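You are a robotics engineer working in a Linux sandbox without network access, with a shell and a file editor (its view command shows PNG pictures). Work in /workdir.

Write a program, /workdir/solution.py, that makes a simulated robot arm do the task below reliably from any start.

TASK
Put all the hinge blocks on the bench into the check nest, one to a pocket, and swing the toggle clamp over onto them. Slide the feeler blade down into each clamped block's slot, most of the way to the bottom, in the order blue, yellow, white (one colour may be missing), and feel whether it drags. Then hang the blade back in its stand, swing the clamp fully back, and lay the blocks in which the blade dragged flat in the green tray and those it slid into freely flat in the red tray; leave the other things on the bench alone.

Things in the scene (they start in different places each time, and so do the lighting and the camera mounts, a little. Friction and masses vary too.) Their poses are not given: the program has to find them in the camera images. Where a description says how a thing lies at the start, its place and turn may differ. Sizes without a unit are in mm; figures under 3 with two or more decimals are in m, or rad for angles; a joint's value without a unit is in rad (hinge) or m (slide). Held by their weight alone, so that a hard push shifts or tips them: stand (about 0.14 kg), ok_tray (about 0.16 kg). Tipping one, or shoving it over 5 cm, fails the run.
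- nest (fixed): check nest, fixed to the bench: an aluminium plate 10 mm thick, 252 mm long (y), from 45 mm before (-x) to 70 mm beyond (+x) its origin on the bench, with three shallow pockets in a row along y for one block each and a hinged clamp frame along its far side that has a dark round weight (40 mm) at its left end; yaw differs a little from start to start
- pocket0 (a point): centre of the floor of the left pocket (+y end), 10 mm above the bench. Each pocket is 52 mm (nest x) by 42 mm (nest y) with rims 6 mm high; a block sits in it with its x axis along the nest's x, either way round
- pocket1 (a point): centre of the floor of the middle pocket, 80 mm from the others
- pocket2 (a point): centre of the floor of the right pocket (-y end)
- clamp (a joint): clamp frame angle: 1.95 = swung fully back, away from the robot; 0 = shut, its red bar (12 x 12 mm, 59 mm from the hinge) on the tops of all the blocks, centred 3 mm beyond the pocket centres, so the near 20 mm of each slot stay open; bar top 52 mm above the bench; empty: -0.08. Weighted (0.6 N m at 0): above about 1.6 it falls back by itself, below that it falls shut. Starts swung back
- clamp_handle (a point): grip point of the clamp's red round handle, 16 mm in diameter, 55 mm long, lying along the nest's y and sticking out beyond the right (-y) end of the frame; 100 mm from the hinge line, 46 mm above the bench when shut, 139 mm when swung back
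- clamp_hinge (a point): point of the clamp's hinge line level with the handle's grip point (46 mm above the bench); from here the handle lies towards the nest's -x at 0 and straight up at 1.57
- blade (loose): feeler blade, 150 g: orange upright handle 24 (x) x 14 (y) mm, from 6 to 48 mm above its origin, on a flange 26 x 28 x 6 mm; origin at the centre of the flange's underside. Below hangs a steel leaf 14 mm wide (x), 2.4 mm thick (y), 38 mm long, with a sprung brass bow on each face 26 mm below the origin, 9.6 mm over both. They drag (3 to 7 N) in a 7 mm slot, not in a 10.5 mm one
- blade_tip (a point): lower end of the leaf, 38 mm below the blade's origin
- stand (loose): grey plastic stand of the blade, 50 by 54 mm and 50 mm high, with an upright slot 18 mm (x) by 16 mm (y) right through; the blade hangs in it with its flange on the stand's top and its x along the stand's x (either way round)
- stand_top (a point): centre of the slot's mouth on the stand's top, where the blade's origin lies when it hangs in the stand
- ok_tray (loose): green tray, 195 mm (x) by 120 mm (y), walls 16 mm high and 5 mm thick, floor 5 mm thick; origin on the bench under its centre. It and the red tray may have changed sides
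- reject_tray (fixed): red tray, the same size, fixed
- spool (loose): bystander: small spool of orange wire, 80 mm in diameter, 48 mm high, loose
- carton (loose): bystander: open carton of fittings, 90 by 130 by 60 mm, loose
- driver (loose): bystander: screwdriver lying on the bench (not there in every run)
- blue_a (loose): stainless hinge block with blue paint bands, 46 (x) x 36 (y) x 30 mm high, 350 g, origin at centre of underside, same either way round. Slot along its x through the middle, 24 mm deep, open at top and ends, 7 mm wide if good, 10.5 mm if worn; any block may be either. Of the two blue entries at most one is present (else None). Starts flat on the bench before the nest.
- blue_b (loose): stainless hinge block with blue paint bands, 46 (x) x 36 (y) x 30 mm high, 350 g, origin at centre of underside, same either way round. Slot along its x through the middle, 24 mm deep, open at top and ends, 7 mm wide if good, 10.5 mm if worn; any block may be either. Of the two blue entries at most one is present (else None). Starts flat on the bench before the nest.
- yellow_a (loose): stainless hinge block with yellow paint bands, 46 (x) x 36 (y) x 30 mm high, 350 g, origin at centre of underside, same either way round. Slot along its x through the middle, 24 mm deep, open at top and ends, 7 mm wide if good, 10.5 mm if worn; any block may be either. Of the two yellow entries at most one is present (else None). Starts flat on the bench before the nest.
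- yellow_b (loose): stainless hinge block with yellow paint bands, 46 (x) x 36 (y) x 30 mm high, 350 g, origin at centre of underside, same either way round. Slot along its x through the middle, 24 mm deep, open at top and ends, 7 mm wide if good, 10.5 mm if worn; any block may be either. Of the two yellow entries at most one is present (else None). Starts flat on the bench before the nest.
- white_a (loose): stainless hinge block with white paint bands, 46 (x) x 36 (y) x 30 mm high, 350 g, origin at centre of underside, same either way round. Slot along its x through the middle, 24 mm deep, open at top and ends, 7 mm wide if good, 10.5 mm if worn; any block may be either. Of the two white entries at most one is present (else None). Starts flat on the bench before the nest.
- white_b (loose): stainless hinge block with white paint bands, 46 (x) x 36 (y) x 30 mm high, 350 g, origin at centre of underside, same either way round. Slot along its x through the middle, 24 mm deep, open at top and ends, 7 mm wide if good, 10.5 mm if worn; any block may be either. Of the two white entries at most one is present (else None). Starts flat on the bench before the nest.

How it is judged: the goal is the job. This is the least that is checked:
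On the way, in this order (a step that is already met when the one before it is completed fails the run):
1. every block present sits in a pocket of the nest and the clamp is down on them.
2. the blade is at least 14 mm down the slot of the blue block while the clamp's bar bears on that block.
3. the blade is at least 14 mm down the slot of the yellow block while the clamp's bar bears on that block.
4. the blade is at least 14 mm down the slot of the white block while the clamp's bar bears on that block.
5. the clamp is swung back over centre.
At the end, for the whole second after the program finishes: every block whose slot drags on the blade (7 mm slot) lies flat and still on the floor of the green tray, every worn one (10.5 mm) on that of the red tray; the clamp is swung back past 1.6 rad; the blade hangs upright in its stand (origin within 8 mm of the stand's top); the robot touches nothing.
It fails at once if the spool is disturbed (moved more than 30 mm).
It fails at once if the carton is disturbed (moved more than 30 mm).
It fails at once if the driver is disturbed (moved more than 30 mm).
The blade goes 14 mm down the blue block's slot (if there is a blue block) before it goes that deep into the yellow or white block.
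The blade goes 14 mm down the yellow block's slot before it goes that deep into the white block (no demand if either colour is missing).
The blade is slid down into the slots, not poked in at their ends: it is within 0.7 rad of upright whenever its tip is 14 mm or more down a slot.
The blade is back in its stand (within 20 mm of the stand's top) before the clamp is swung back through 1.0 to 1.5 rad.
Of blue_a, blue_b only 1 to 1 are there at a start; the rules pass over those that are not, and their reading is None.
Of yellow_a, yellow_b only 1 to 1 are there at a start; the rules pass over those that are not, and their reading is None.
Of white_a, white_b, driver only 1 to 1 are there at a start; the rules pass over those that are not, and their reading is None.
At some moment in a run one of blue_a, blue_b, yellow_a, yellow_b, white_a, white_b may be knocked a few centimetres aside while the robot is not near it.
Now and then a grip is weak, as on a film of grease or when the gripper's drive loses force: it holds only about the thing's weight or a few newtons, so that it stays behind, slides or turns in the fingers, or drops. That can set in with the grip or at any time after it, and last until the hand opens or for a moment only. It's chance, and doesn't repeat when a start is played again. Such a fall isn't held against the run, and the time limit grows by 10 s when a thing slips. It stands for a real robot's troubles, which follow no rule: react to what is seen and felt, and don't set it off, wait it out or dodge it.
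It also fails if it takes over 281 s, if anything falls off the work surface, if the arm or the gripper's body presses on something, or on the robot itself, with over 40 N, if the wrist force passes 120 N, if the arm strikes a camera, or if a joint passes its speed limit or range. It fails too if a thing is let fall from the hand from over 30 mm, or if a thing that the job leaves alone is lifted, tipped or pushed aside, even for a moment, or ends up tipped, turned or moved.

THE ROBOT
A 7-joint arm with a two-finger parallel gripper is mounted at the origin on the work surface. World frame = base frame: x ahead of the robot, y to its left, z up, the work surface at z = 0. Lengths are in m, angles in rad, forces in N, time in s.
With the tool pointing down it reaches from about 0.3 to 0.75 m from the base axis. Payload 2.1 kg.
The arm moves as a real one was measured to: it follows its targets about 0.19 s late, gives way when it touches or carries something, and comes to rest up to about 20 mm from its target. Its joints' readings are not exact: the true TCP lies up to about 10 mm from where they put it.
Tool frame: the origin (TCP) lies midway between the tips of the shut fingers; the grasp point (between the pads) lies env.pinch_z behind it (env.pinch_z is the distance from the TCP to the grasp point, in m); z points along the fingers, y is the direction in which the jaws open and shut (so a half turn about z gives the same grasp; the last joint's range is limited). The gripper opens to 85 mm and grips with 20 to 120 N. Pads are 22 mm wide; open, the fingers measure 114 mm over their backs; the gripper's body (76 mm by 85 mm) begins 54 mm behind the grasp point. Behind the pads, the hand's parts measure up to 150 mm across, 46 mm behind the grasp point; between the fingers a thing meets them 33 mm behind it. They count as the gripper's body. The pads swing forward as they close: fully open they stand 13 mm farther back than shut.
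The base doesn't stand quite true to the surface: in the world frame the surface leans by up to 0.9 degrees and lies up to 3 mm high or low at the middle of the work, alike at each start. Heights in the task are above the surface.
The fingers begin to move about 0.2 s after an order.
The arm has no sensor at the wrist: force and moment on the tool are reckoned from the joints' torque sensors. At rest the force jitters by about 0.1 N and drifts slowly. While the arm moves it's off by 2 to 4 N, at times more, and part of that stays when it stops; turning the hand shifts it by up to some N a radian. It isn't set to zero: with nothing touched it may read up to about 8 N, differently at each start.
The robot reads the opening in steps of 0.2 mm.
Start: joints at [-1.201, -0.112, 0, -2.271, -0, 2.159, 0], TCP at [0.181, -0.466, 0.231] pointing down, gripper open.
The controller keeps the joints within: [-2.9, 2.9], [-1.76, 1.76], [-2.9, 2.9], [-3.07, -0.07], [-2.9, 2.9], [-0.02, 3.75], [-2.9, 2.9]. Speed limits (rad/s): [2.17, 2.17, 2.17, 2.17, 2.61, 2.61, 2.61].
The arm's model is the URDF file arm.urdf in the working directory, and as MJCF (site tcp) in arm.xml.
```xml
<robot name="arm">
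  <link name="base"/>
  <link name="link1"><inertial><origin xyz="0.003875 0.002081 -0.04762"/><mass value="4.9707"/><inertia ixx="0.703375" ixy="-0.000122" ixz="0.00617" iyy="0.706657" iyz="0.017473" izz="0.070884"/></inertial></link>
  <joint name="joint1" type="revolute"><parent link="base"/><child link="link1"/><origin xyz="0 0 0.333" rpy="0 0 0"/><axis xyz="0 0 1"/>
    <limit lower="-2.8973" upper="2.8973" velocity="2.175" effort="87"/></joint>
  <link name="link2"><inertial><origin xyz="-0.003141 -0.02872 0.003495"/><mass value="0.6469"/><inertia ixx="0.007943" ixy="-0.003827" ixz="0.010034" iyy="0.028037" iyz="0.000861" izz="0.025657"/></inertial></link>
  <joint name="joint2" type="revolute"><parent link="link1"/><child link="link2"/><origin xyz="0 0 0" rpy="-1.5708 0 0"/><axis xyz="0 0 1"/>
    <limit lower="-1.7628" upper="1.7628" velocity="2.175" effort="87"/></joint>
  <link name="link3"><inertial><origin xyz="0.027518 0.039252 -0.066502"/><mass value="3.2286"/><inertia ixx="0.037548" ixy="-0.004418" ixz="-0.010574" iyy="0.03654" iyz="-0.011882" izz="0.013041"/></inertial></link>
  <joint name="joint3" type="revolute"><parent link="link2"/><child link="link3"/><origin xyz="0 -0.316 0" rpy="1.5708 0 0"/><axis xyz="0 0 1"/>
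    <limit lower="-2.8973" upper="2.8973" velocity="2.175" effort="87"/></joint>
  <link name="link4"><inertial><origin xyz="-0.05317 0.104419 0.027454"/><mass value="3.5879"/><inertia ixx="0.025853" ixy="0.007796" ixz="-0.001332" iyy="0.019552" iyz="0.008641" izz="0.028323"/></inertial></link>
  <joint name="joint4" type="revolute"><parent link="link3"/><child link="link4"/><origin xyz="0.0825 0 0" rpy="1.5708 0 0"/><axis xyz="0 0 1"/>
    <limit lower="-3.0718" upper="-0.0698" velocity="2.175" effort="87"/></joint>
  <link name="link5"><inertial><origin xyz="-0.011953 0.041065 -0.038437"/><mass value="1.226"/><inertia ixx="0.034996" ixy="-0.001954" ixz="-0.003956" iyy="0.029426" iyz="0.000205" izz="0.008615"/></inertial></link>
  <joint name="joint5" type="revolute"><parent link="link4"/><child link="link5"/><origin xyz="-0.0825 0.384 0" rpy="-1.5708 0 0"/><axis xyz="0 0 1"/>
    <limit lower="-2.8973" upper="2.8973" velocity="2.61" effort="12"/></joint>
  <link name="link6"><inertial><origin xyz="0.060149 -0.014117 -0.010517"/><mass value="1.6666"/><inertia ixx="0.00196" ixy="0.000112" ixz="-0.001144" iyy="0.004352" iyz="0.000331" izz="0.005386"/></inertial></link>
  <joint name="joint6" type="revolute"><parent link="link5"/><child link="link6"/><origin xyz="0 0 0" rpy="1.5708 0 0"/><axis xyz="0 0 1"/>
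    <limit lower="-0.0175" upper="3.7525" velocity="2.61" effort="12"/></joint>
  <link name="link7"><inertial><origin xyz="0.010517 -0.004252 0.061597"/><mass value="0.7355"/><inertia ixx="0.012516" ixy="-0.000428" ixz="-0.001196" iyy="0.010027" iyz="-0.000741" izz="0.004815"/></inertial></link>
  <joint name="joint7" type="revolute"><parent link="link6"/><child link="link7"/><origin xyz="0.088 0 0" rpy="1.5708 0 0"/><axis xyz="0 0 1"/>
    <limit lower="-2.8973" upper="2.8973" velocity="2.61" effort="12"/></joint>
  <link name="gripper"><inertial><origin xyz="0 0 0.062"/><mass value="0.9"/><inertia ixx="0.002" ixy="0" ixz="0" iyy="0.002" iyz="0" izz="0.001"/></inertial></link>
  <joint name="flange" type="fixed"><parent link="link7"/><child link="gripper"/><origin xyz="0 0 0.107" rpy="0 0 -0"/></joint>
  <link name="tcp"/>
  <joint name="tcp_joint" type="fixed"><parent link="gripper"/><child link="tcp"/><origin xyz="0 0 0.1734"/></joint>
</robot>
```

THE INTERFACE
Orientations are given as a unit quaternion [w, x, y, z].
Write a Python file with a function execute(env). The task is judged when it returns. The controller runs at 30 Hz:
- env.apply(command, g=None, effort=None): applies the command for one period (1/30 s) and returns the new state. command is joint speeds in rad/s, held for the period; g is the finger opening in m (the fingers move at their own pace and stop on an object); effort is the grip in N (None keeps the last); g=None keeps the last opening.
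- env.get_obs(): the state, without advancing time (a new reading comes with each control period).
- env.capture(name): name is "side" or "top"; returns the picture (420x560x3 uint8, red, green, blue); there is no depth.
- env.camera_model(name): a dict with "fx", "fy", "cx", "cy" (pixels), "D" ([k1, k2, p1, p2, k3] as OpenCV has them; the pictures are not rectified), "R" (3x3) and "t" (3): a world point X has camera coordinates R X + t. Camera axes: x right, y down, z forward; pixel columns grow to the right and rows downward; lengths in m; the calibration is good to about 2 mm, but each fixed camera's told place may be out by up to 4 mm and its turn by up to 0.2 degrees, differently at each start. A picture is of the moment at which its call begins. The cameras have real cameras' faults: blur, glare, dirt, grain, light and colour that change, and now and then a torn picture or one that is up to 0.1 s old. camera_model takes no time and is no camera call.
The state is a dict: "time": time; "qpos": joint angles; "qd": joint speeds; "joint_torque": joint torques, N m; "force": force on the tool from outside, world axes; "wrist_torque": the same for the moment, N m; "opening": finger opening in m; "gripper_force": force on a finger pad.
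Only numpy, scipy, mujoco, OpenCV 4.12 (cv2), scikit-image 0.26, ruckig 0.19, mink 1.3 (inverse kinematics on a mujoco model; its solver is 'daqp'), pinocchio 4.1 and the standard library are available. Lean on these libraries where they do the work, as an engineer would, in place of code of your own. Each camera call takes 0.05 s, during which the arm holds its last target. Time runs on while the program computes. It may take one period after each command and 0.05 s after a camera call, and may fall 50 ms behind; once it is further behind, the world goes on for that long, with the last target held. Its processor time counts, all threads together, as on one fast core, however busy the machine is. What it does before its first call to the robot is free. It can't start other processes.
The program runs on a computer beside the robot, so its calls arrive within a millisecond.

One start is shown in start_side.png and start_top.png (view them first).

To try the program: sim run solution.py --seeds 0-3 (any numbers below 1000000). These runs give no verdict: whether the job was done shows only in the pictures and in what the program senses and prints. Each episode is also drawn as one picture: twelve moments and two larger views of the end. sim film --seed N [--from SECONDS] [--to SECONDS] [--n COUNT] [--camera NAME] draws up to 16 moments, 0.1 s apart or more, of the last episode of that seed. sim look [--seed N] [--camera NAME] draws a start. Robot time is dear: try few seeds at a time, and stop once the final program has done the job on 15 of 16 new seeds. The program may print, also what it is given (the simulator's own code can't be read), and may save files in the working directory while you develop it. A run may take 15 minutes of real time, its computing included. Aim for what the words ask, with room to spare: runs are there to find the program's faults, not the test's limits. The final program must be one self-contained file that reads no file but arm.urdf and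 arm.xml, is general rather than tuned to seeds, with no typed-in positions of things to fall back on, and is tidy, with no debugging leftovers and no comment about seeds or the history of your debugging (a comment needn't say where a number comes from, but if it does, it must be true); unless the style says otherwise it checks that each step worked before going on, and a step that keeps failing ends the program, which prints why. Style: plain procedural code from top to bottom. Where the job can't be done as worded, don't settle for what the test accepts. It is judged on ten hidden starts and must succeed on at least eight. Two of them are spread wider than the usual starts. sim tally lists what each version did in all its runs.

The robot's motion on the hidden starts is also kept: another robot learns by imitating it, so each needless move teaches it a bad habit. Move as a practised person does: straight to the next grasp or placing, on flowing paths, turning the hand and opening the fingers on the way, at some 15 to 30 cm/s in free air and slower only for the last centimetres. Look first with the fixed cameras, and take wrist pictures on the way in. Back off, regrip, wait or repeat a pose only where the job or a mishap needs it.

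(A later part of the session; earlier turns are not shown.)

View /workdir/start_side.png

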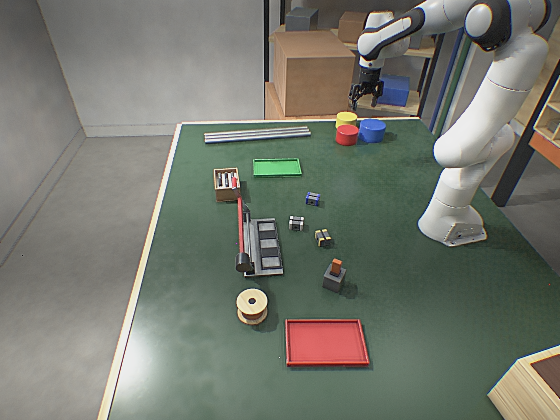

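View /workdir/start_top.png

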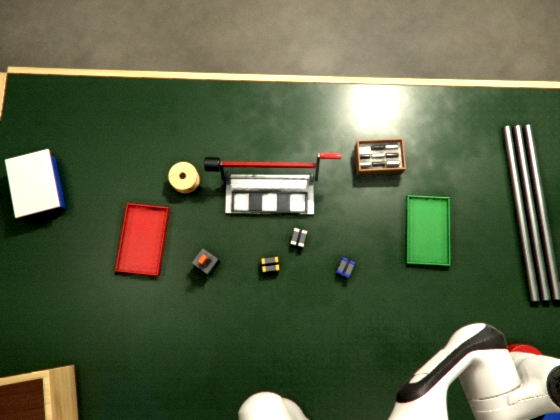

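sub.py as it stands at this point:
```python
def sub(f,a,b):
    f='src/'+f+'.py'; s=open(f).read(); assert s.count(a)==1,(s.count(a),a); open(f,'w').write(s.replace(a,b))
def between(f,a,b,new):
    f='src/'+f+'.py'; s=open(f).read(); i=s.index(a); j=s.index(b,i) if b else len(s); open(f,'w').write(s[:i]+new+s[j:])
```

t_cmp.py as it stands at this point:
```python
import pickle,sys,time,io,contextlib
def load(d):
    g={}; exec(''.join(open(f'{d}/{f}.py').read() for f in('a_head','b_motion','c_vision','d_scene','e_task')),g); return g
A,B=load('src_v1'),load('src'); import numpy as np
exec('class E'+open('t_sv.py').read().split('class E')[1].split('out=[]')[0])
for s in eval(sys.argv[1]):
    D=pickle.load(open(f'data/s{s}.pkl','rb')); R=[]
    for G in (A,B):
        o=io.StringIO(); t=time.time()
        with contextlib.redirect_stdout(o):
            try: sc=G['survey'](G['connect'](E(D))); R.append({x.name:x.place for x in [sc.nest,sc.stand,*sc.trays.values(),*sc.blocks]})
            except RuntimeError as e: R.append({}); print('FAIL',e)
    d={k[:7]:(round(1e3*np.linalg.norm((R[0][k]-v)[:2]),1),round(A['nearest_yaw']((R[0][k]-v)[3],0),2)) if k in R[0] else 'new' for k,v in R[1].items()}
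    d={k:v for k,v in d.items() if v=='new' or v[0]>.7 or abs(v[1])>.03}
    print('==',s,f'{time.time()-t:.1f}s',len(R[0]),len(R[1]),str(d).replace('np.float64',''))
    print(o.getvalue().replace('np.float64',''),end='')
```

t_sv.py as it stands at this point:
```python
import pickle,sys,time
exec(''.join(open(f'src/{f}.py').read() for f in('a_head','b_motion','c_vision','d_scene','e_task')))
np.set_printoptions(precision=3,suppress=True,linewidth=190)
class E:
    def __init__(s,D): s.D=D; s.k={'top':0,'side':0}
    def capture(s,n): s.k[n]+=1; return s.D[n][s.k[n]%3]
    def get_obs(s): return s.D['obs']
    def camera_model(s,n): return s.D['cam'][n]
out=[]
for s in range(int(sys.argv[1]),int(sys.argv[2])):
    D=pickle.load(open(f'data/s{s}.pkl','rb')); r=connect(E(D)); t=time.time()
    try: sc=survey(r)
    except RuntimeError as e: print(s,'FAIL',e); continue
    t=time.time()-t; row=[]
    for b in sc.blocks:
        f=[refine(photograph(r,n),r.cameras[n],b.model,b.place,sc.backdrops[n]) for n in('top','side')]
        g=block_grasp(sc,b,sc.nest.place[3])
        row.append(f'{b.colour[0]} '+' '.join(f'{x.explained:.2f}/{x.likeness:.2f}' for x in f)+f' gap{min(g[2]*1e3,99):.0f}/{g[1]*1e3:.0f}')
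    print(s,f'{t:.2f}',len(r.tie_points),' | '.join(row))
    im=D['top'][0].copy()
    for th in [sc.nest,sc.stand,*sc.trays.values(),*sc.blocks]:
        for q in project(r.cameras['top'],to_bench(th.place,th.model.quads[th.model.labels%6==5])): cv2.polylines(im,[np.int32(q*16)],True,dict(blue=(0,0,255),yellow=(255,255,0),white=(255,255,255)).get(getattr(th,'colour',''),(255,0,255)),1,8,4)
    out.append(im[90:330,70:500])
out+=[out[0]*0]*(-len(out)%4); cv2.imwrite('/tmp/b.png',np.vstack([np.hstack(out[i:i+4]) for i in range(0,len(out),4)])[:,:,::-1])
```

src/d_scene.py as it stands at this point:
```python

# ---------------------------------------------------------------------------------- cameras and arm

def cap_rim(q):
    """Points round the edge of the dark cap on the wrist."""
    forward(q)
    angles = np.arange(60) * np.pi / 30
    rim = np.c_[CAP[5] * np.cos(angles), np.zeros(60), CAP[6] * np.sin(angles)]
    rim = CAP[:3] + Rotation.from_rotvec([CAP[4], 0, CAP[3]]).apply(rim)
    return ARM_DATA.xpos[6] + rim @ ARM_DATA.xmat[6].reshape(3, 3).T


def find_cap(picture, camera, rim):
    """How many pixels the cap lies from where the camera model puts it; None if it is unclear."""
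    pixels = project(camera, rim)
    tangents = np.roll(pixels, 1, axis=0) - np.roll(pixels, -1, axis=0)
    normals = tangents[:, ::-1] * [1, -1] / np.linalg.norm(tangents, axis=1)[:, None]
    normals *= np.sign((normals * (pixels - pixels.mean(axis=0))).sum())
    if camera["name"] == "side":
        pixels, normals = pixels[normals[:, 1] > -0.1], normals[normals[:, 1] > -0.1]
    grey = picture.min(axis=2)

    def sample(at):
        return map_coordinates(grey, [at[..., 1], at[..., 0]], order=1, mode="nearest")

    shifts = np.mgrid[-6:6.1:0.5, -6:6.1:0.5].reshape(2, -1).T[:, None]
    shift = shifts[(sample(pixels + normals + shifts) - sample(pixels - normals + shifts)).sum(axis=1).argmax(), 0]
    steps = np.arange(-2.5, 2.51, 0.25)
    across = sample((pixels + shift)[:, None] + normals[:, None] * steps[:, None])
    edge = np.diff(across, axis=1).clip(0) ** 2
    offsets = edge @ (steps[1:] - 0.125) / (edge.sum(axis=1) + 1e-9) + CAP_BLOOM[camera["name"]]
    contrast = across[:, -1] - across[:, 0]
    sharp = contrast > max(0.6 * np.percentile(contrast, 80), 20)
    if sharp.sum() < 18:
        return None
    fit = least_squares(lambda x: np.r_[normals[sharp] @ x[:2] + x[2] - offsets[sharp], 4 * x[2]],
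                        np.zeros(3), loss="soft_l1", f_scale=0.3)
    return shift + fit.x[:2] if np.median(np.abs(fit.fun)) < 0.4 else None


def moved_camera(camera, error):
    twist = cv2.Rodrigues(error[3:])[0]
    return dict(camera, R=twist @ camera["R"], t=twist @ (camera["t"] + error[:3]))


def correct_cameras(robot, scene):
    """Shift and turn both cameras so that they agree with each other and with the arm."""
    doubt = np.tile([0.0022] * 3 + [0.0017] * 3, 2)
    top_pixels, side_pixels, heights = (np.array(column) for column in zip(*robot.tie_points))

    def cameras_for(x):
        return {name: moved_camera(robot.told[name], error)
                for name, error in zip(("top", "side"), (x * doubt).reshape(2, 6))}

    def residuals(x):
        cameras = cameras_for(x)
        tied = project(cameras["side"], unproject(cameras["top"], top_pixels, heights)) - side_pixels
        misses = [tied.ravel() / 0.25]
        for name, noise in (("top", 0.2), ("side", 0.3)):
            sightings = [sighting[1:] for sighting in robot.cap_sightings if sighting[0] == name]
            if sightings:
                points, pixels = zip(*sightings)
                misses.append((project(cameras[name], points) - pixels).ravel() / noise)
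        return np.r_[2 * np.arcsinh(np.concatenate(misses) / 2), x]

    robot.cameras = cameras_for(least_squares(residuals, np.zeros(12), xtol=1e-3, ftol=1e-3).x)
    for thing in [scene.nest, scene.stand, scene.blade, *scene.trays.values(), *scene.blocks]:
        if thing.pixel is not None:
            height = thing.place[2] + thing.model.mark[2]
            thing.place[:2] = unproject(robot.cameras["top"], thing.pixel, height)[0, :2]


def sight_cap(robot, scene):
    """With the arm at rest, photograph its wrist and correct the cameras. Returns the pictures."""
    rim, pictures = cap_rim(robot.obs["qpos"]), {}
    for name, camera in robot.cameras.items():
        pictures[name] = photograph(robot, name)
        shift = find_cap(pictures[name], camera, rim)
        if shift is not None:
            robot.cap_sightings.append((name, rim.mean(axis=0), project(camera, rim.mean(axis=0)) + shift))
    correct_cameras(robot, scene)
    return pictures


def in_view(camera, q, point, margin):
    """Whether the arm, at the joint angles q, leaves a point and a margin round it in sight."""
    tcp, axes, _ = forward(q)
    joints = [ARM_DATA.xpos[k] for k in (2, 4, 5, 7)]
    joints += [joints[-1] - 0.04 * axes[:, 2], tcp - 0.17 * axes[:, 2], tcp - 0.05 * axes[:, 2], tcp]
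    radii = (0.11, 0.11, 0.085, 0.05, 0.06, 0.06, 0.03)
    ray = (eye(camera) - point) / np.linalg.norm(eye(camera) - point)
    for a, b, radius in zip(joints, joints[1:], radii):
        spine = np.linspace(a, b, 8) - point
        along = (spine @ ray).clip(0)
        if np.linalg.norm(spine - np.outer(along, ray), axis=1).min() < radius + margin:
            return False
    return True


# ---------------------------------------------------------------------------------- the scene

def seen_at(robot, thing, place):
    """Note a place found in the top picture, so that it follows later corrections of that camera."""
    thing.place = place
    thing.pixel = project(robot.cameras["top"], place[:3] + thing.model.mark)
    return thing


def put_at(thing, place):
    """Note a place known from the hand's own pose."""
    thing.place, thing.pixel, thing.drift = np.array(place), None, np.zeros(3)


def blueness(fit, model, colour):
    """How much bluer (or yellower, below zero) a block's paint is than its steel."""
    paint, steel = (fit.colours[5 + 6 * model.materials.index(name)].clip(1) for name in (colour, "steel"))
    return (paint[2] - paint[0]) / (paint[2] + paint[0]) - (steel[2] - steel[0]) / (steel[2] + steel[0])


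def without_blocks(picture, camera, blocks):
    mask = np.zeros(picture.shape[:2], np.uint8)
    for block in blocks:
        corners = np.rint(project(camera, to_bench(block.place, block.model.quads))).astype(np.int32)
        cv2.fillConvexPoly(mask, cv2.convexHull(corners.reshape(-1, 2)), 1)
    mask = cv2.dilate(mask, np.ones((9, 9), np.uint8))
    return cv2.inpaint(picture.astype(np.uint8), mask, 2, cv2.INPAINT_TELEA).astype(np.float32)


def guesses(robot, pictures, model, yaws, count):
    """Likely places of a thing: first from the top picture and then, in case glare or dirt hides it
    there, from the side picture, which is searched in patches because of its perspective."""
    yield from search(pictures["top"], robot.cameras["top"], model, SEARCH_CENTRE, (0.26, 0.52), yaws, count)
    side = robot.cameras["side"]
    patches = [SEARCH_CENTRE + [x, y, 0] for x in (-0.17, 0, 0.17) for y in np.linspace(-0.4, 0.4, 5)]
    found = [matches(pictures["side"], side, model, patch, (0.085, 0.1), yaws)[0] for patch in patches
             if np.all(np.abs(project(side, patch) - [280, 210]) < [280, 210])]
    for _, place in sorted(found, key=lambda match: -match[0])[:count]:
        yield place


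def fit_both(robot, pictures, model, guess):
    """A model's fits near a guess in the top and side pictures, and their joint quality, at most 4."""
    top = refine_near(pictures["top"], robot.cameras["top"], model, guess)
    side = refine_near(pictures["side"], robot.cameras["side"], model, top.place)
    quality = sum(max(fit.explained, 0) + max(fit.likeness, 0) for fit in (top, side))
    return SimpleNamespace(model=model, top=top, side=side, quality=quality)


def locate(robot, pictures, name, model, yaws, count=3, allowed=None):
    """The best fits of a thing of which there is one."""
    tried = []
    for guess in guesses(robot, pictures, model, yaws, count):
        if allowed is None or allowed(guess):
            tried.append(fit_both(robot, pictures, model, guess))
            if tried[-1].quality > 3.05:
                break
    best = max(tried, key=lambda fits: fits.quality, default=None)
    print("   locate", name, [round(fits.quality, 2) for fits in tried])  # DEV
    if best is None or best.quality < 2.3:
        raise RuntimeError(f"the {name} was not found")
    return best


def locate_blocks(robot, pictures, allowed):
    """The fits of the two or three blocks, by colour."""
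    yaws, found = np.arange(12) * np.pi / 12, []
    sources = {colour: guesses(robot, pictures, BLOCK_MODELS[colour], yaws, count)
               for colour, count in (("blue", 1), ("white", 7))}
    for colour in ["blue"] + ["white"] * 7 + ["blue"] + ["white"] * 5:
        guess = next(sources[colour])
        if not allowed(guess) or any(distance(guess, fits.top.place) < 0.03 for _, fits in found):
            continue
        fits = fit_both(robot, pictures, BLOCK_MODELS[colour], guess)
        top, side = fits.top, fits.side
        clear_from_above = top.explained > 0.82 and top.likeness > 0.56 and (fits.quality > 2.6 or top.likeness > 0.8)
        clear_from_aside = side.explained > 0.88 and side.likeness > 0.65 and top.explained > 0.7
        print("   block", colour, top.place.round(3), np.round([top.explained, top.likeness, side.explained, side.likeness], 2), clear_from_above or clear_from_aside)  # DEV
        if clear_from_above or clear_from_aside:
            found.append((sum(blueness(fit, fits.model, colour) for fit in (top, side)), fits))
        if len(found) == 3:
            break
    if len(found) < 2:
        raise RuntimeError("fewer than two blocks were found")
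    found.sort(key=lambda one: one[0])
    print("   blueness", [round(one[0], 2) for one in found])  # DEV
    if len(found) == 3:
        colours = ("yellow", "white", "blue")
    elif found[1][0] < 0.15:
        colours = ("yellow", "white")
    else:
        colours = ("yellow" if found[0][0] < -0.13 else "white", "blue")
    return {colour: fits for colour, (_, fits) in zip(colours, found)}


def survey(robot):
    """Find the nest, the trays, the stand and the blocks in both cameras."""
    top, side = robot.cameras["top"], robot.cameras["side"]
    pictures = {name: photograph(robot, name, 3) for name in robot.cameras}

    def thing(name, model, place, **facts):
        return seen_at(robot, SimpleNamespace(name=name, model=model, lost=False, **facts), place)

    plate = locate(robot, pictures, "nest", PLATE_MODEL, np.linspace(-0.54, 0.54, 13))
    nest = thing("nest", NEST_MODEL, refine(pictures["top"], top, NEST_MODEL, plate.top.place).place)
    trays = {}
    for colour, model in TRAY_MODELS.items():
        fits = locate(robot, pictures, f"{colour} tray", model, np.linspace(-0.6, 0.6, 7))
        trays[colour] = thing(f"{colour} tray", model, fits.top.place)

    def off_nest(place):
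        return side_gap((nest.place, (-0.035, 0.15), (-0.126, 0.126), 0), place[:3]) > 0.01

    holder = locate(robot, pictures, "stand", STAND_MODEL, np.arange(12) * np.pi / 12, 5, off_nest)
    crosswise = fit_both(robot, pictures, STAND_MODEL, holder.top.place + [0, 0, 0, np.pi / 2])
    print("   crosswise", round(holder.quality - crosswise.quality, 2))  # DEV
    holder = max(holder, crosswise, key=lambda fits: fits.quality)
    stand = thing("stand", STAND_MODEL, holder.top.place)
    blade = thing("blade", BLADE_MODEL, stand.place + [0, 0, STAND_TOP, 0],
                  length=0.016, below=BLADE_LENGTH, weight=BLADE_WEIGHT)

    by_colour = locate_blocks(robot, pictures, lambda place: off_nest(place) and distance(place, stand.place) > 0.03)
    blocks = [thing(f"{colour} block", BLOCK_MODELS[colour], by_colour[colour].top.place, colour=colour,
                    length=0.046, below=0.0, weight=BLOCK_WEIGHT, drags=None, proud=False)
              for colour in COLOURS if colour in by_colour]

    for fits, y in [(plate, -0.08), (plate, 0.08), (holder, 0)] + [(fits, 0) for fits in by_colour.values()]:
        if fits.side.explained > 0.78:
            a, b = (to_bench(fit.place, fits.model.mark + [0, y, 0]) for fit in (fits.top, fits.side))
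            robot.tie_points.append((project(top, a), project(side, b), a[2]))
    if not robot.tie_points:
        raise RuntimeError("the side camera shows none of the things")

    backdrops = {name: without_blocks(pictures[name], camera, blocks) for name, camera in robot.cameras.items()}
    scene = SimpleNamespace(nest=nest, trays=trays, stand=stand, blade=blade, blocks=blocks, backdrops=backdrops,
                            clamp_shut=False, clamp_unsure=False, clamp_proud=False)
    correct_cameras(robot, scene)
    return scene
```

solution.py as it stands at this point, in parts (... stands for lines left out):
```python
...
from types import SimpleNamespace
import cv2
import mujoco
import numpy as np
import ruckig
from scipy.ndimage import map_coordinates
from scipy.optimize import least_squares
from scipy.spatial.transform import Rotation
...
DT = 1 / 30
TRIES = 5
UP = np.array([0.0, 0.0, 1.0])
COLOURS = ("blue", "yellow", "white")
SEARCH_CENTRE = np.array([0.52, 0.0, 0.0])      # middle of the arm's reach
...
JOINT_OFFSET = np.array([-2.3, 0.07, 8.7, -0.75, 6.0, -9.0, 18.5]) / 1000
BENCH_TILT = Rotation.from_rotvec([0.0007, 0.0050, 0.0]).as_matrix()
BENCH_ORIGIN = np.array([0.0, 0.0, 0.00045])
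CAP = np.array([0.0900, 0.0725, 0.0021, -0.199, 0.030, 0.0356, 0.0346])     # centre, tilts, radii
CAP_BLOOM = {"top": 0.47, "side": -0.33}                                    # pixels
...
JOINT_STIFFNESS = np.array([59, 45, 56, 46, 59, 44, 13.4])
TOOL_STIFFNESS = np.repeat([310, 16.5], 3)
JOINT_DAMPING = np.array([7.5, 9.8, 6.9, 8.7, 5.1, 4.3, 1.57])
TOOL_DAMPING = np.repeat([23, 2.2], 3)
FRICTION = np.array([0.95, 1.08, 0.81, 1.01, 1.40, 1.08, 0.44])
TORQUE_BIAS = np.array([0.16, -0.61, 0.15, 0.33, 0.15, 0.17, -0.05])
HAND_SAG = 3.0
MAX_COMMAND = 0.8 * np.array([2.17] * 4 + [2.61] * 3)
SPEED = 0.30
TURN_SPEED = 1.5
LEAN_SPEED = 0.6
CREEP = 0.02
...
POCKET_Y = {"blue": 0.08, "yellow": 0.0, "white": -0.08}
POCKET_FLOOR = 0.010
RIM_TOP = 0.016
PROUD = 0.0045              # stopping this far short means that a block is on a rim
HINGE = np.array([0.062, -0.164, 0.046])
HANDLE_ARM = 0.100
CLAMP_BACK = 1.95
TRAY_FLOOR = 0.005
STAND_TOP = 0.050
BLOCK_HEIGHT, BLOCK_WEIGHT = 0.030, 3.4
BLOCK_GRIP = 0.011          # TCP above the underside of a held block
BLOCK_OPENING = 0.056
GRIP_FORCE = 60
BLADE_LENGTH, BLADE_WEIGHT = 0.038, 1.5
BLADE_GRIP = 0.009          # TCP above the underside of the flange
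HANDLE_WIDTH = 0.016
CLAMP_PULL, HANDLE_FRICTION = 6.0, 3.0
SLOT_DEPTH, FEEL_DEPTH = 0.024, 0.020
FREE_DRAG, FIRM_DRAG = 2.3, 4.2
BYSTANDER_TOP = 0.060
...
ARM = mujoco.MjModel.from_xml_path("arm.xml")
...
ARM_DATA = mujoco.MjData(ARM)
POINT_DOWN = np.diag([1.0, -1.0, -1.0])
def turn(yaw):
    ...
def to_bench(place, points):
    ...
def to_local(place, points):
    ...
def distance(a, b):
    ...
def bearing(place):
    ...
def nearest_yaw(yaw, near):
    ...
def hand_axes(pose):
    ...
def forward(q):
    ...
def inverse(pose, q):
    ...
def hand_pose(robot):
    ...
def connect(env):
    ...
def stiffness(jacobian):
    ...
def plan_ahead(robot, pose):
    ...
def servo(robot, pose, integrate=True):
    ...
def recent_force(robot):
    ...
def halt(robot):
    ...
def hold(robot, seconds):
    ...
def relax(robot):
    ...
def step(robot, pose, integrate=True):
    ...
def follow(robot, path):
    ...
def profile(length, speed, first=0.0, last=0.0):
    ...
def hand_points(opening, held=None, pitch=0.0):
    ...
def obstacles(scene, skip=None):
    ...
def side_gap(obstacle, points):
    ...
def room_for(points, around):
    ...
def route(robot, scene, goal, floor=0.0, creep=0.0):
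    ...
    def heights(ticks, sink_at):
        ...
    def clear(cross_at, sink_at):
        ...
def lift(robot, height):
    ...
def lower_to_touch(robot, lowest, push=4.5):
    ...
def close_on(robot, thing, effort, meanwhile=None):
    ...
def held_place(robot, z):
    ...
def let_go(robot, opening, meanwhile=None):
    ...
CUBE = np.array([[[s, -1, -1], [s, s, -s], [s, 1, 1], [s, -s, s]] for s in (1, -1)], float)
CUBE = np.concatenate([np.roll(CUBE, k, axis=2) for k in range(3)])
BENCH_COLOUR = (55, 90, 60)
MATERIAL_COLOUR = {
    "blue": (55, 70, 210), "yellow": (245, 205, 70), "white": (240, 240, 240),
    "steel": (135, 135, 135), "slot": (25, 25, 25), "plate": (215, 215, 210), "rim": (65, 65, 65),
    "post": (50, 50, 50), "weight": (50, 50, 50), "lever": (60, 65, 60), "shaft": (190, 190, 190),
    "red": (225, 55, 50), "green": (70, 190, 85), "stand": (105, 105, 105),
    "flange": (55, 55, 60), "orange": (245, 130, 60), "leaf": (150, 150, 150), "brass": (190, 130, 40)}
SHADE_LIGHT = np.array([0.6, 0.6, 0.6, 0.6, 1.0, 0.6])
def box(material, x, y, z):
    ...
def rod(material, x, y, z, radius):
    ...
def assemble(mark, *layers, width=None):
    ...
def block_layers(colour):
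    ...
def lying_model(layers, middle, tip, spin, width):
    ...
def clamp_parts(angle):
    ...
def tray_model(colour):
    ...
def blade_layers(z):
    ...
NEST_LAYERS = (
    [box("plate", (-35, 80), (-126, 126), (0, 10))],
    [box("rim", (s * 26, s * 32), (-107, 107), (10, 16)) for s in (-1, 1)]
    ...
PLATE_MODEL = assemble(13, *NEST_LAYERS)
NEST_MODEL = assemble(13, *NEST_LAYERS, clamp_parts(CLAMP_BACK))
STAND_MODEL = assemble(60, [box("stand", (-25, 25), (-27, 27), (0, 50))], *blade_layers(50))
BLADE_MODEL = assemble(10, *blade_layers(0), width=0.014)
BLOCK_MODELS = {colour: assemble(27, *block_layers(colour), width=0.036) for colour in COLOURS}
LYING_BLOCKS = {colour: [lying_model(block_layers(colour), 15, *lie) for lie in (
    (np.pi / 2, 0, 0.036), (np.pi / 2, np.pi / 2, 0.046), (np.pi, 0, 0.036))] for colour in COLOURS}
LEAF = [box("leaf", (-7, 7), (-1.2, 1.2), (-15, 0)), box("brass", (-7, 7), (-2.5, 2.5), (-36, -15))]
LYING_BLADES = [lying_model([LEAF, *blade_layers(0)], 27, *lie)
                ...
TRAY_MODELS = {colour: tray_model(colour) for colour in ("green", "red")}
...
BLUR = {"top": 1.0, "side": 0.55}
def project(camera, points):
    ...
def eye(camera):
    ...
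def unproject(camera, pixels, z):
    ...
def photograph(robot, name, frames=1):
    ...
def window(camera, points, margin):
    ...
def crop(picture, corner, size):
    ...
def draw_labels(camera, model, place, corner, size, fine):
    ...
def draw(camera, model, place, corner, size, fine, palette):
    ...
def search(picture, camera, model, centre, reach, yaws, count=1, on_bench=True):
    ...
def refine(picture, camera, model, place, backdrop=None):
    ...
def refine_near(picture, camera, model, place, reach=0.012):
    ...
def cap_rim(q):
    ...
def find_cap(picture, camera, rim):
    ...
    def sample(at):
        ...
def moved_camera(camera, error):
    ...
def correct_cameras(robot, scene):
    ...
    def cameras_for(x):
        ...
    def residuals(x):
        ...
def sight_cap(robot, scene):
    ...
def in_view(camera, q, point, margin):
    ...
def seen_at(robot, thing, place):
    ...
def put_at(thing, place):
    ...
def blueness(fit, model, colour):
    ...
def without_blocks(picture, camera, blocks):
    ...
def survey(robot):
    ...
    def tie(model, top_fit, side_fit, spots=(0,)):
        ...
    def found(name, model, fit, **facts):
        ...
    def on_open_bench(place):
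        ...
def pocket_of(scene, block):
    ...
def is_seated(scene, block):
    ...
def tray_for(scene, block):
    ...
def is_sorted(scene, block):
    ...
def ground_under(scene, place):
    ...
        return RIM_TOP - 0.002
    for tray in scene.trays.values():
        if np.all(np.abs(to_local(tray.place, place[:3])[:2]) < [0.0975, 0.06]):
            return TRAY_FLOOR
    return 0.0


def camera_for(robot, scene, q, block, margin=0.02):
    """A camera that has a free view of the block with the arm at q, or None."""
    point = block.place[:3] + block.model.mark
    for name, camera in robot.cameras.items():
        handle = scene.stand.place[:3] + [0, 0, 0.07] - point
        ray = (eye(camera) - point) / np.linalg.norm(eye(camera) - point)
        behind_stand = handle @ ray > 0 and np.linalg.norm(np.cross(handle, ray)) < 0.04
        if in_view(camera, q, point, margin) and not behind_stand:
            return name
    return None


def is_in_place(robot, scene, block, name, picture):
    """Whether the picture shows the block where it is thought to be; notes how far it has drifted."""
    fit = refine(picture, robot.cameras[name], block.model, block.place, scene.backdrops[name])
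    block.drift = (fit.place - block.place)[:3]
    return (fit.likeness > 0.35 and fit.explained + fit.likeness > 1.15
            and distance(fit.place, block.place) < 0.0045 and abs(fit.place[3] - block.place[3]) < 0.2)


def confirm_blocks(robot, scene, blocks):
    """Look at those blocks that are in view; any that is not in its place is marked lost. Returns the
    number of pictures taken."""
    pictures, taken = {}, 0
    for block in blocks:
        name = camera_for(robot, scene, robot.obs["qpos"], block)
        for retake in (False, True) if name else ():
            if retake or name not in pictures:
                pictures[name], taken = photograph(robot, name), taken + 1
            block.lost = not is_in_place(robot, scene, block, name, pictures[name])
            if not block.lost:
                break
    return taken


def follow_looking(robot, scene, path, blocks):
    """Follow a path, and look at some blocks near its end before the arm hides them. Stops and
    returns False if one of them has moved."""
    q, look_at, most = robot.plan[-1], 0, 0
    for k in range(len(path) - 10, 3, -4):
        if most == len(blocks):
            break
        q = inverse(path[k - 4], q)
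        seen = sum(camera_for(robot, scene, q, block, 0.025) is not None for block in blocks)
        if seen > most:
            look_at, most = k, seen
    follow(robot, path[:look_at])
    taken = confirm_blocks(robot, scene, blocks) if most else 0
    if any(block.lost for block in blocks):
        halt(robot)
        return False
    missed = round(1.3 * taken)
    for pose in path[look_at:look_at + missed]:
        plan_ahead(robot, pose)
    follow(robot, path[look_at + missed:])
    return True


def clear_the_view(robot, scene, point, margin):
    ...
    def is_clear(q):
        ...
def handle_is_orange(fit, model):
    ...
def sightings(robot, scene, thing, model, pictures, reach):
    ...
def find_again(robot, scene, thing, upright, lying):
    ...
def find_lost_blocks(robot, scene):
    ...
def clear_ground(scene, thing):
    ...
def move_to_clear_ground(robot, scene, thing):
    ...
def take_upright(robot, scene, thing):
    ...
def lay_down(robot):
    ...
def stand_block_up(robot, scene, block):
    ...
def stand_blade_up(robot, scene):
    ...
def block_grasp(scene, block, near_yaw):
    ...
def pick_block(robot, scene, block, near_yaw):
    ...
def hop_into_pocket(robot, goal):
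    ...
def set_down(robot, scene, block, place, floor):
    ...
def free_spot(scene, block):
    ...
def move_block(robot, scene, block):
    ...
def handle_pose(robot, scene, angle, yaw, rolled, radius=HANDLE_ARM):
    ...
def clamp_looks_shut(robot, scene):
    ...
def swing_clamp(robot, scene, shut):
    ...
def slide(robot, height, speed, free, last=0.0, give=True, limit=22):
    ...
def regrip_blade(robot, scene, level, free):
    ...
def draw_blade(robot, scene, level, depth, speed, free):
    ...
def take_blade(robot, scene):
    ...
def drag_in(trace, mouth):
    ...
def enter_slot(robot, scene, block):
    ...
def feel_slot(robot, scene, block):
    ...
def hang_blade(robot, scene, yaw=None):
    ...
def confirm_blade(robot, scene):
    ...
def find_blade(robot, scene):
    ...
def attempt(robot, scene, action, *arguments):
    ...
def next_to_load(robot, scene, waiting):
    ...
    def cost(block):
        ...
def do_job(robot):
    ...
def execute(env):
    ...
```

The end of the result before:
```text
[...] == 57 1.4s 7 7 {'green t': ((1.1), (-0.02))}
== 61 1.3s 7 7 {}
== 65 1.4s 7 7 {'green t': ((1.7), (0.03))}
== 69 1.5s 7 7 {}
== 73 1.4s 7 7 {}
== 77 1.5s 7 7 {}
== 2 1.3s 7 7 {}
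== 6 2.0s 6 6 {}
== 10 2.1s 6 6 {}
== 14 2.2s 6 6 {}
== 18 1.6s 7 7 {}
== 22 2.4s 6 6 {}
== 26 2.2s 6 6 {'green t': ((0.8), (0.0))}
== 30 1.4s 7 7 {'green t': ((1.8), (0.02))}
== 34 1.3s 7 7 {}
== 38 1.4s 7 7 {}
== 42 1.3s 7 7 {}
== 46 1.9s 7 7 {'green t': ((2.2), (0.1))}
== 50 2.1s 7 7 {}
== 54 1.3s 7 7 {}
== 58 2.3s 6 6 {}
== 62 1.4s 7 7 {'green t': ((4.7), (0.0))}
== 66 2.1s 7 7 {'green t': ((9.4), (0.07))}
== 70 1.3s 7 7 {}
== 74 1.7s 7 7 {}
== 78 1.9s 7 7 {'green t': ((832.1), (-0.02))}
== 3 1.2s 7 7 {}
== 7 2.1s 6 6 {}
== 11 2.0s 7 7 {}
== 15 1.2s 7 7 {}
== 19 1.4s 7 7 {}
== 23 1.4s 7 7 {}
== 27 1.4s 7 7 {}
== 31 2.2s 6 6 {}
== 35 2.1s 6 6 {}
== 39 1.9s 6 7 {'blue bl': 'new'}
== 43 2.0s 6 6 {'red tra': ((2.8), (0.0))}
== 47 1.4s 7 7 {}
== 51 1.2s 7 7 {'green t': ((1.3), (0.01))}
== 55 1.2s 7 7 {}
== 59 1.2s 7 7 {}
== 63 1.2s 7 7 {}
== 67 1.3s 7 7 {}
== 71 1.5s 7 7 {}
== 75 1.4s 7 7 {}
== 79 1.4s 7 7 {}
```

```bash
cd /workdir; export OMP_NUM_THREADS=1; python3 - <<'E'
import re
t=open('/tmp/c.txt').read().split('== ')[1:]
cw=[];bl=[];rej=[];acc=[]
for x in t:
    s=x.split()[0]
    for n,q in re.findall(r'locate (.*?) (\[.*\])',x):
        q=eval(q)
        if len(q)>1 or q[0]<3.2: print(s,n,q)
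    cw.append((float(re.search(r'crosswise (\S+)',x)[1]),s))
    bl.append((s,eval(re.search(r'blueness (.*)',x)[1])))
    for c,v,ok in re.findall(r'block (\w+) \[.*?\] \[(.*?)\] (\w+)',x):
        v=[float(a) for a in v.split()]; (acc if ok=='True' else rej).append((round(sum(v),2),s,c,v))
print(sorted(cw)[:10]); print('acc',sorted(acc)[:6]); print('rej',sorted(rej)[-8:])
print('yellow max',max(b[0] for s,b in bl),'blue min',min(b[-1] for s,b in bl),'white',min(b[1] for s,b in bl if len(b)==3),max(b[1] for s,b in bl if len(b)==3))
E
cat > t_ov.py <<'E'
import pickle,sys,io,contextlib
exec(open('t_sv.py').read().split('out=[]')[0]); out=[]
for s in sys.argv[1:]:
    D=pickle.load(open(f'data/s{s}.pkl','rb')); r=connect(E(D))
    with contextlib.redirect_stdout(io.StringIO()): sc=survey(r)
    row=[]
    for n in ('top','side'):
        im=D[n][0].copy()
        for th in [sc.nest,sc.stand,*sc.trays.values(),*sc.blocks]:
            for q in project(r.cameras[n],to_bench(th.place,th.model.quads[th.model.labels%6==5])): cv2.polylines(im,[np.int32(q*16)],True,dict(blue=(0,0,255),yellow=(255,255,0),white=(255,255,255)).get(getattr(th,'colour',''),(255,0,255)),1,8,4)
        row.append(im[90:350,50:520] if n=='top' else im[130:390,140:440])
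    out.append(np.hstack(row)); cv2.putText(out[-1],s,(5,20),0,.7,(255,255,0),2)
cv2.imwrite('/tmp/b.png',np.vstack([np.hstack(out[i:i+2]) for i in range(0,len(out),2)])[:,:,::-1])
E
python3 t_ov.py 78 66 52 46 32 56 39 49
```

View /tmp/b.png

```text
12 red tray [3.19]
16 stand [3.07]
32 green tray [1.7, 2.96, 1.68, 2.95, 2.95, 1.58]
40 stand [2.17, 3.43]
56 green tray [3.03, 2.98, 3.1]
56 stand [1.69, 2.02, 1.61, 1.96, 3.12]
60 stand [3.12]
64 stand [2.02, 1.78, 3.18]
215 red tray [3.03, 2.82, 2.41, 3.03, 3.03, 2.02]
5 red tray [2.95, 2.83, 2.28, 2.95, 2.95, 0.86]
5 stand [2.12, 3.16]
9 stand [2.32, 3.23]
25 green tray [2.87, 2.58, 2.08, 2.86, 1.33, 2.86]
25 stand [3.16]
37 stand [2.43, 3.37]
45 green tray [3.14]
45 stand [3.15]
53 red tray [3.05, 2.51, 2.01, 3.05]
57 stand [2.44, 3.22]
77 green tray [3.15]
10 stand [2.23, 3.39]
18 stand [2.28, 1.81, 3.23]
26 green tray [3.12]
30 green tray [3.15]
46 green tray [2.97, 2.85, 2.57, 3.02, 3.01, 3.0]
50 green tray [3.06]
50 stand [2.97, 2.3, 1.73, 1.85, 2.49, 2.56, 1.88, 2.09, 1.89, 2.08]
54 stand [2.7, 3.15]
66 green tray [2.66, 2.77, 1.7, 2.82, 2.86, 1.71]
74 stand [2.39, 2.15, 3.21]
78 green tray [1.71, 2.06, 2.2, 3.24]
11 green tray [2.67, 1.33, 2.5, 2.68, 2.01, 1.05]
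11 red tray [3.07]
19 red tray [3.18]
19 stand [3.16]
23 stand [3.19]
71 stand [2.46, 2.38, 1.71, 3.38]
[(-0.32, '23'), (-0.3, '25'), (0.17, '16'), (0.2, '19'), (0.2, '9'), (0.21, '68'), (0.21, '76'), (0.22, '50'), (0.24, '1'), (0.24, '18')]
acc [(3.07, '50', 'blue', [0.96, 0.88, 0.89, 0.34]), (3.08, '60', 'white', [0.97, 0.9, 0.8, 0.41]), (3.15, '51', 'blue', [0.98, 0.84, 0.77, 0.56]), (3.17, '16', 'white', [0.96, 0.81, 0.94, 0.46]), (3.18, '16', 'white', [0.97, 0.97, 0.97, 0.27]), (3.22, '39', 'blue', [0.94, 0.55, 0.96, 0.77])]
rej [(2.55, '36', 'white', [0.62, 0.33, 0.93, 0.67]), (2.57, '24', 'white', [0.7, 0.48, 0.92, 0.47]), (2.6, '40', 'white', [0.83, 0.56, 0.72, 0.49]), (2.67, '14', 'white', [0.81, 0.38, 0.88, 0.6]), (2.68, '14', 'white', [0.8, 0.37, 0.89, 0.62]), (2.72, '53', 'white', [0.89, 0.48, 0.78, 0.57]), (2.73, '53', 'white', [0.85, 0.47, 0.88, 0.53]), (2.99, '22', 'white', [0.66, 0.48, 0.95, 0.9])]
yellow max -0.18 blue min 0.26 white -0.15 0.1
```

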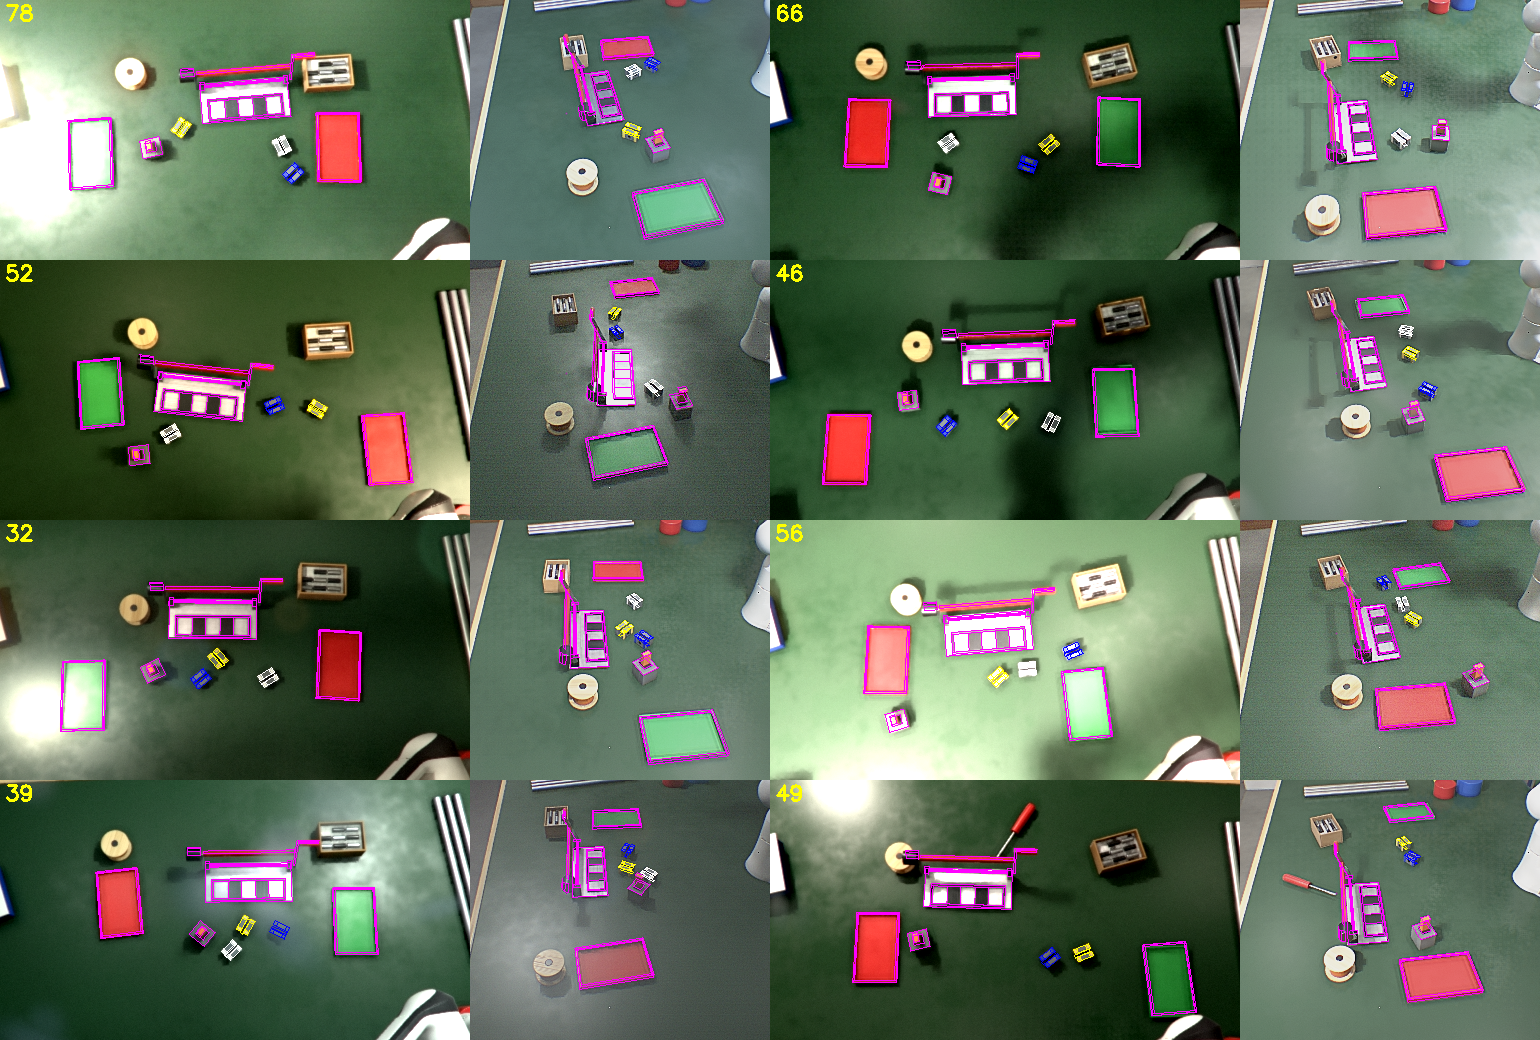

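```bash
cd /workdir; export OMP_NUM_THREADS=1; grep -A22 '== 22 \|== 36 ' /tmp/c.txt | grep '==\|block white' | cut -c1-110 | head -24; cat > t_st.py <<'E'
import pickle,sys,io,contextlib
exec(open('t_sv.py').read().split('out=[]')[0]); out=[]
for s in list(range(80))+[215]:
    D=pickle.load(open(f'data/s{s}.pkl','rb')); r=connect(E(D))
    with contextlib.redirect_stdout(io.StringIO()): sc=survey(r)
    P={n:photograph(r,n,3) for n in r.cameras}
    for th in [sc.stand,*sc.blocks]:
        F=[refine(P[n],r.cameras[n],th.model,th.place) for n in P]
        d=[np.r_[to_local(th.place,f.place[:3])[:2]*1e3,(f.place[3]-th.place[3])*100].round(1) for f in F]
        if np.abs(np.array(d)[:,:2]).max()>1.8 or np.abs(np.array(d)[:,2]).max()>9: print(s,th.name,*d,[round(float(f.explained),2) for f in F],flush=True)
    if s==52:
        for n in P:
            u,v=project(r.cameras[n],sc.stand.place[:3]+[0,0,.05]).astype(int); im=cv2.resize(D[n][0][v-25:v+25,u-25:u+25],None,fx=10,fy=10,interpolation=cv2.INTER_CUBIC)
            for q in project(r.cameras[n],to_bench(sc.stand.place,STAND_MODEL.quads[STAND_MODEL.labels%6==5])): cv2.polylines(im,[np.int32((q-[u-25.5,v-25.5])*10)],True,(255,0,255),1)
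            out.append(im)
        cv2.imwrite('/tmp/b.png',np.hstack(out)[...,::-1])
E
python3 t_st.py
```

View /tmp/b.png

```text
== 36 2.2s 6 6 {}
   block white [ 0.43   0.005 -0.     2.312] [0.97 0.88 0.95 0.85] True
   block white [ 0.288 -0.245 -0.     0.019] [0.54 0.3  0.63 0.16] False
   block white [ 0.663 -0.341 -0.     1.658] [0.69 0.47 0.69 0.59] False
   block white [ 0.66  -0.301 -0.     1.597] [0.62 0.33 0.93 0.67] False
   block white [ 0.661 -0.301 -0.     1.615] [0.63 0.32 0.93 0.66] False
== 40 2.1s 6 6 {}
   block white [ 0.436 -0.046 -0.     1.346] [0.97 0.9  0.94 0.9 ] True
   block white [ 0.683 -0.294 -0.     1.598] [0.83 0.56 0.72 0.49] False
   block white [ 0.71  -0.338 -0.     1.625] [0.73 0.53 0.72 0.5 ] False
== 22 2.4s 6 6 {}
   block white [ 0.527  0.107 -0.     1.502] [0.97 0.88 0.95 0.9 ] True
   block white [ 0.526  0.072 -0.     1.546] [0.56 0.48 0.75 0.43] False
   block white [ 0.723 -0.37  -0.     2.029] [0.84 0.49 0.55 0.21] False
   block white [ 0.53   0.14  -0.     1.618] [0.66 0.48 0.95 0.9 ] False
== 26 2.2s 6 6 {'green t': ((0.8), (0.0))}
   block white [ 0.414 -0.127 -0.     2.737] [0.97 0.92 0.89 0.8 ] True
   block white [ 0.724 -0.356 -0.     1.643] [0.65 0.45 0.59 0.38] False
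   block white [ 0.721 -0.317  0.     1.614] [0.62 0.19 0.83 0.53] False
   block white [ 0.47   0.179 -0.     1.911] [0.45 0.11 0.59 0.34] False
30 stand [-0.1  0.   0.1] [ 0.2 -1.9  6.4] [0.93, 0.94]
52 stand [ 0.  0. -0.] [ 0.8  5.6 -2.4] [0.95, 0.93]
53 yellow block [ 0.   0.1 -0.3] [-2.  -0.5 -0.1] [0.97, 0.94]
```

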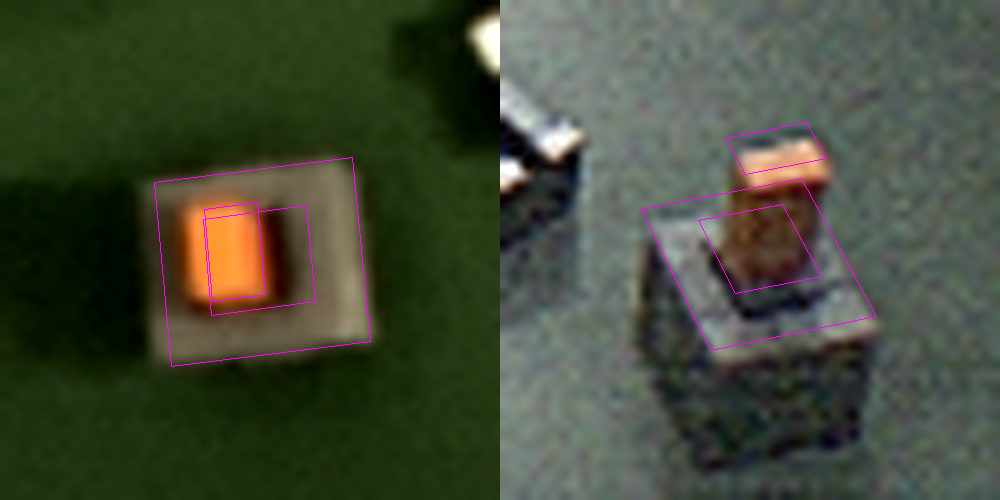

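```bash
cd /workdir; export OMP_NUM_THREADS=1; python3 - <<'E'
from sub import *
between('d_scene','        clear_from_above =','            found.append((sum(blueness','''        agreed = fits.quality > 2.9 and distance(top.place, side.place) < 0.016
        print("   block", colour, top.place.round(3), np.round([top.explained, top.likeness, side.explained, side.likeness], 2), agreed or (top.explained > 0.85 and top.likeness > 0.75))  # DEV
        if agreed or (top.explained > 0.85 and top.likeness > 0.75):
''')
between('d_scene','    holder = locate(','    stand = thing("stand"','''    holder = locate_stand(robot, pictures, off_nest)
''')
sub('d_scene','''def locate_blocks(''','''def locate_stand(robot, pictures, allowed):
    """The fits of the stand. It is nearly square, and the blade's handle can lead a fit a little
    astray, so fits are also begun crosswise and to each side."""
    fits = locate(robot, pictures, "stand", STAND_MODEL, np.arange(12) * np.pi / 12, 5, allowed)
    crosswise = fit_both(robot, pictures, STAND_MODEL, fits.top.place + [0, 0, 0, np.pi / 2])
    fits = max(fits, crosswise, key=lambda fits: fits.quality)
    beside = [refine(pictures["top"], robot.cameras["top"], STAND_MODEL, fits.top.place + [x, y, 0, 0])
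              for x, y in ((0.004, 0), (-0.004, 0), (0, 0.004), (0, -0.004))]
    fits.top = max(fits.top, *beside, key=lambda fit: fit.explained + fit.likeness)
    return fits


def locate_blocks(''')
sub('d_scene','''    """The fits of the two or three blocks, by colour."""
''','''    """The fits of the two or three blocks, by colour. The white model finds yellow blocks too; the
    guesses from the top picture are used up before those from the side."""
''')
between('e_task','def camera_for','def is_in_place','''def cameras_seeing(robot, scene, q, block, margin=0.02):
    """The cameras that have a free view of the block with the arm at q."""
    point, names = block.place[:3] + block.model.mark, []
    for name, camera in robot.cameras.items():
        handle = scene.stand.place[:3] + [0, 0, 0.07] - point
        ray = (eye(camera) - point) / np.linalg.norm(eye(camera) - point)
        behind_stand = handle @ ray > 0 and np.linalg.norm(np.cross(handle, ray)) < 0.04
        if in_view(camera, q, point, margin) and not behind_stand:
            names.append(name)
    return names


''')
sub('e_task','''        name = camera_for(robot, scene, robot.obs["qpos"], block)
        for retake in (False, True) if name else ():
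''','''        names = cameras_seeing(robot, scene, robot.obs["qpos"], block)
        for name, retake in zip(names * 2, (False, True)):
''')
sub('e_task','''any that is not in its place is marked lost. Returns the
    number of pictures taken."""''','''one that two pictures do not show in its place is marked
    lost. Returns the number of pictures taken."""''')
sub('e_task','sum(camera_for(robot, scene, q, block, 0.025) is not None for block in blocks)','sum(bool(cameras_seeing(robot, scene, q, block, 0.025)) for block in blocks)')
E
python3 t_cmp.py "list(range(80))+[215]" > /tmp/c.txt; grep '==\|FAIL' /tmp/c.txt | grep -v '\([67]\) \1 {}' | cut -c1-130; python3 t_st.py
```

```text
== 12 1.5s 7 7 {'stand': ((1.1), (-0.0))}
== 26 2.1s 6 6 {'green t': ((0.8), (0.0))}
== 29 1.6s 7 7 {'green t': ((2.0), (-0.04))}
== 30 1.6s 7 7 {'stand': ((0.9), (0.0)), 'green t': ((1.7), (0.02))}
== 32 2.2s 0 7 {'nest': 'new', 'stand': 'new', 'green t': 'new', 'red tra': 'new', 'blue bl': 'new', 'yellow ': 'new', 'white b': 
== 39 2.0s 6 7 {'blue bl': 'new'}
== 43 2.5s 6 6 {'red tra': ((2.8), (0.0))}
== 46 2.5s 7 7 {'green t': ((2.2), (0.1))}
== 49 2.7s 6 6 {'green t': ((5.9), (-0.03))}
== 51 1.4s 7 7 {'green t': ((1.3), (0.01))}
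== 52 1.5s 7 7 {'stand': ((4.6), (0.02)), 'green t': ((0.9), (0.0)), 'white b': ((0.8), (-0.0))}
== 53 3.0s 0 6 {'nest': 'new', 'stand': 'new', 'green t': 'new', 'red tra': 'new', 'blue bl': 'new', 'yellow ': 'new'}
== 56 2.5s 0 7 {'nest': 'new', 'stand': 'new', 'green t': 'new', 'red tra': 'new', 'blue bl': 'new', 'yellow ': 'new', 'white b': 
== 57 1.6s 7 7 {'green t': ((1.1), (-0.02))}
== 60 1.6s 7 7 {'green t': ((1.0), (0.02))}
== 62 1.6s 7 7 {'green t': ((4.7), (0.0))}
== 65 1.6s 7 7 {'stand': ((0.8), (-0.01)), 'green t': ((1.8), (0.03))}
== 66 2.2s 7 7 {'green t': ((9.4), (0.07))}
== 78 2.1s 7 7 {'green t': ((832.1), (-0.02))}
== 215 2.2s 0 7 {'nest': 'new', 'stand': 'new', 'green t': 'new', 'red tra': 'new', 'blue bl': 'new', 'yellow ': 'new', 'white b':
52 stand [ 0.  0. -0.] [ 0.8  5.6 -2.4] [0.95, 0.93]
53 yellow block [ 0.   0.1 -0.3] [-2.  -0.5  0. ] [0.97, 0.94]
56 white block [ 0.  -0.2 -0.1] [1.9 0.5 0.2] [0.93, 0.94]
```

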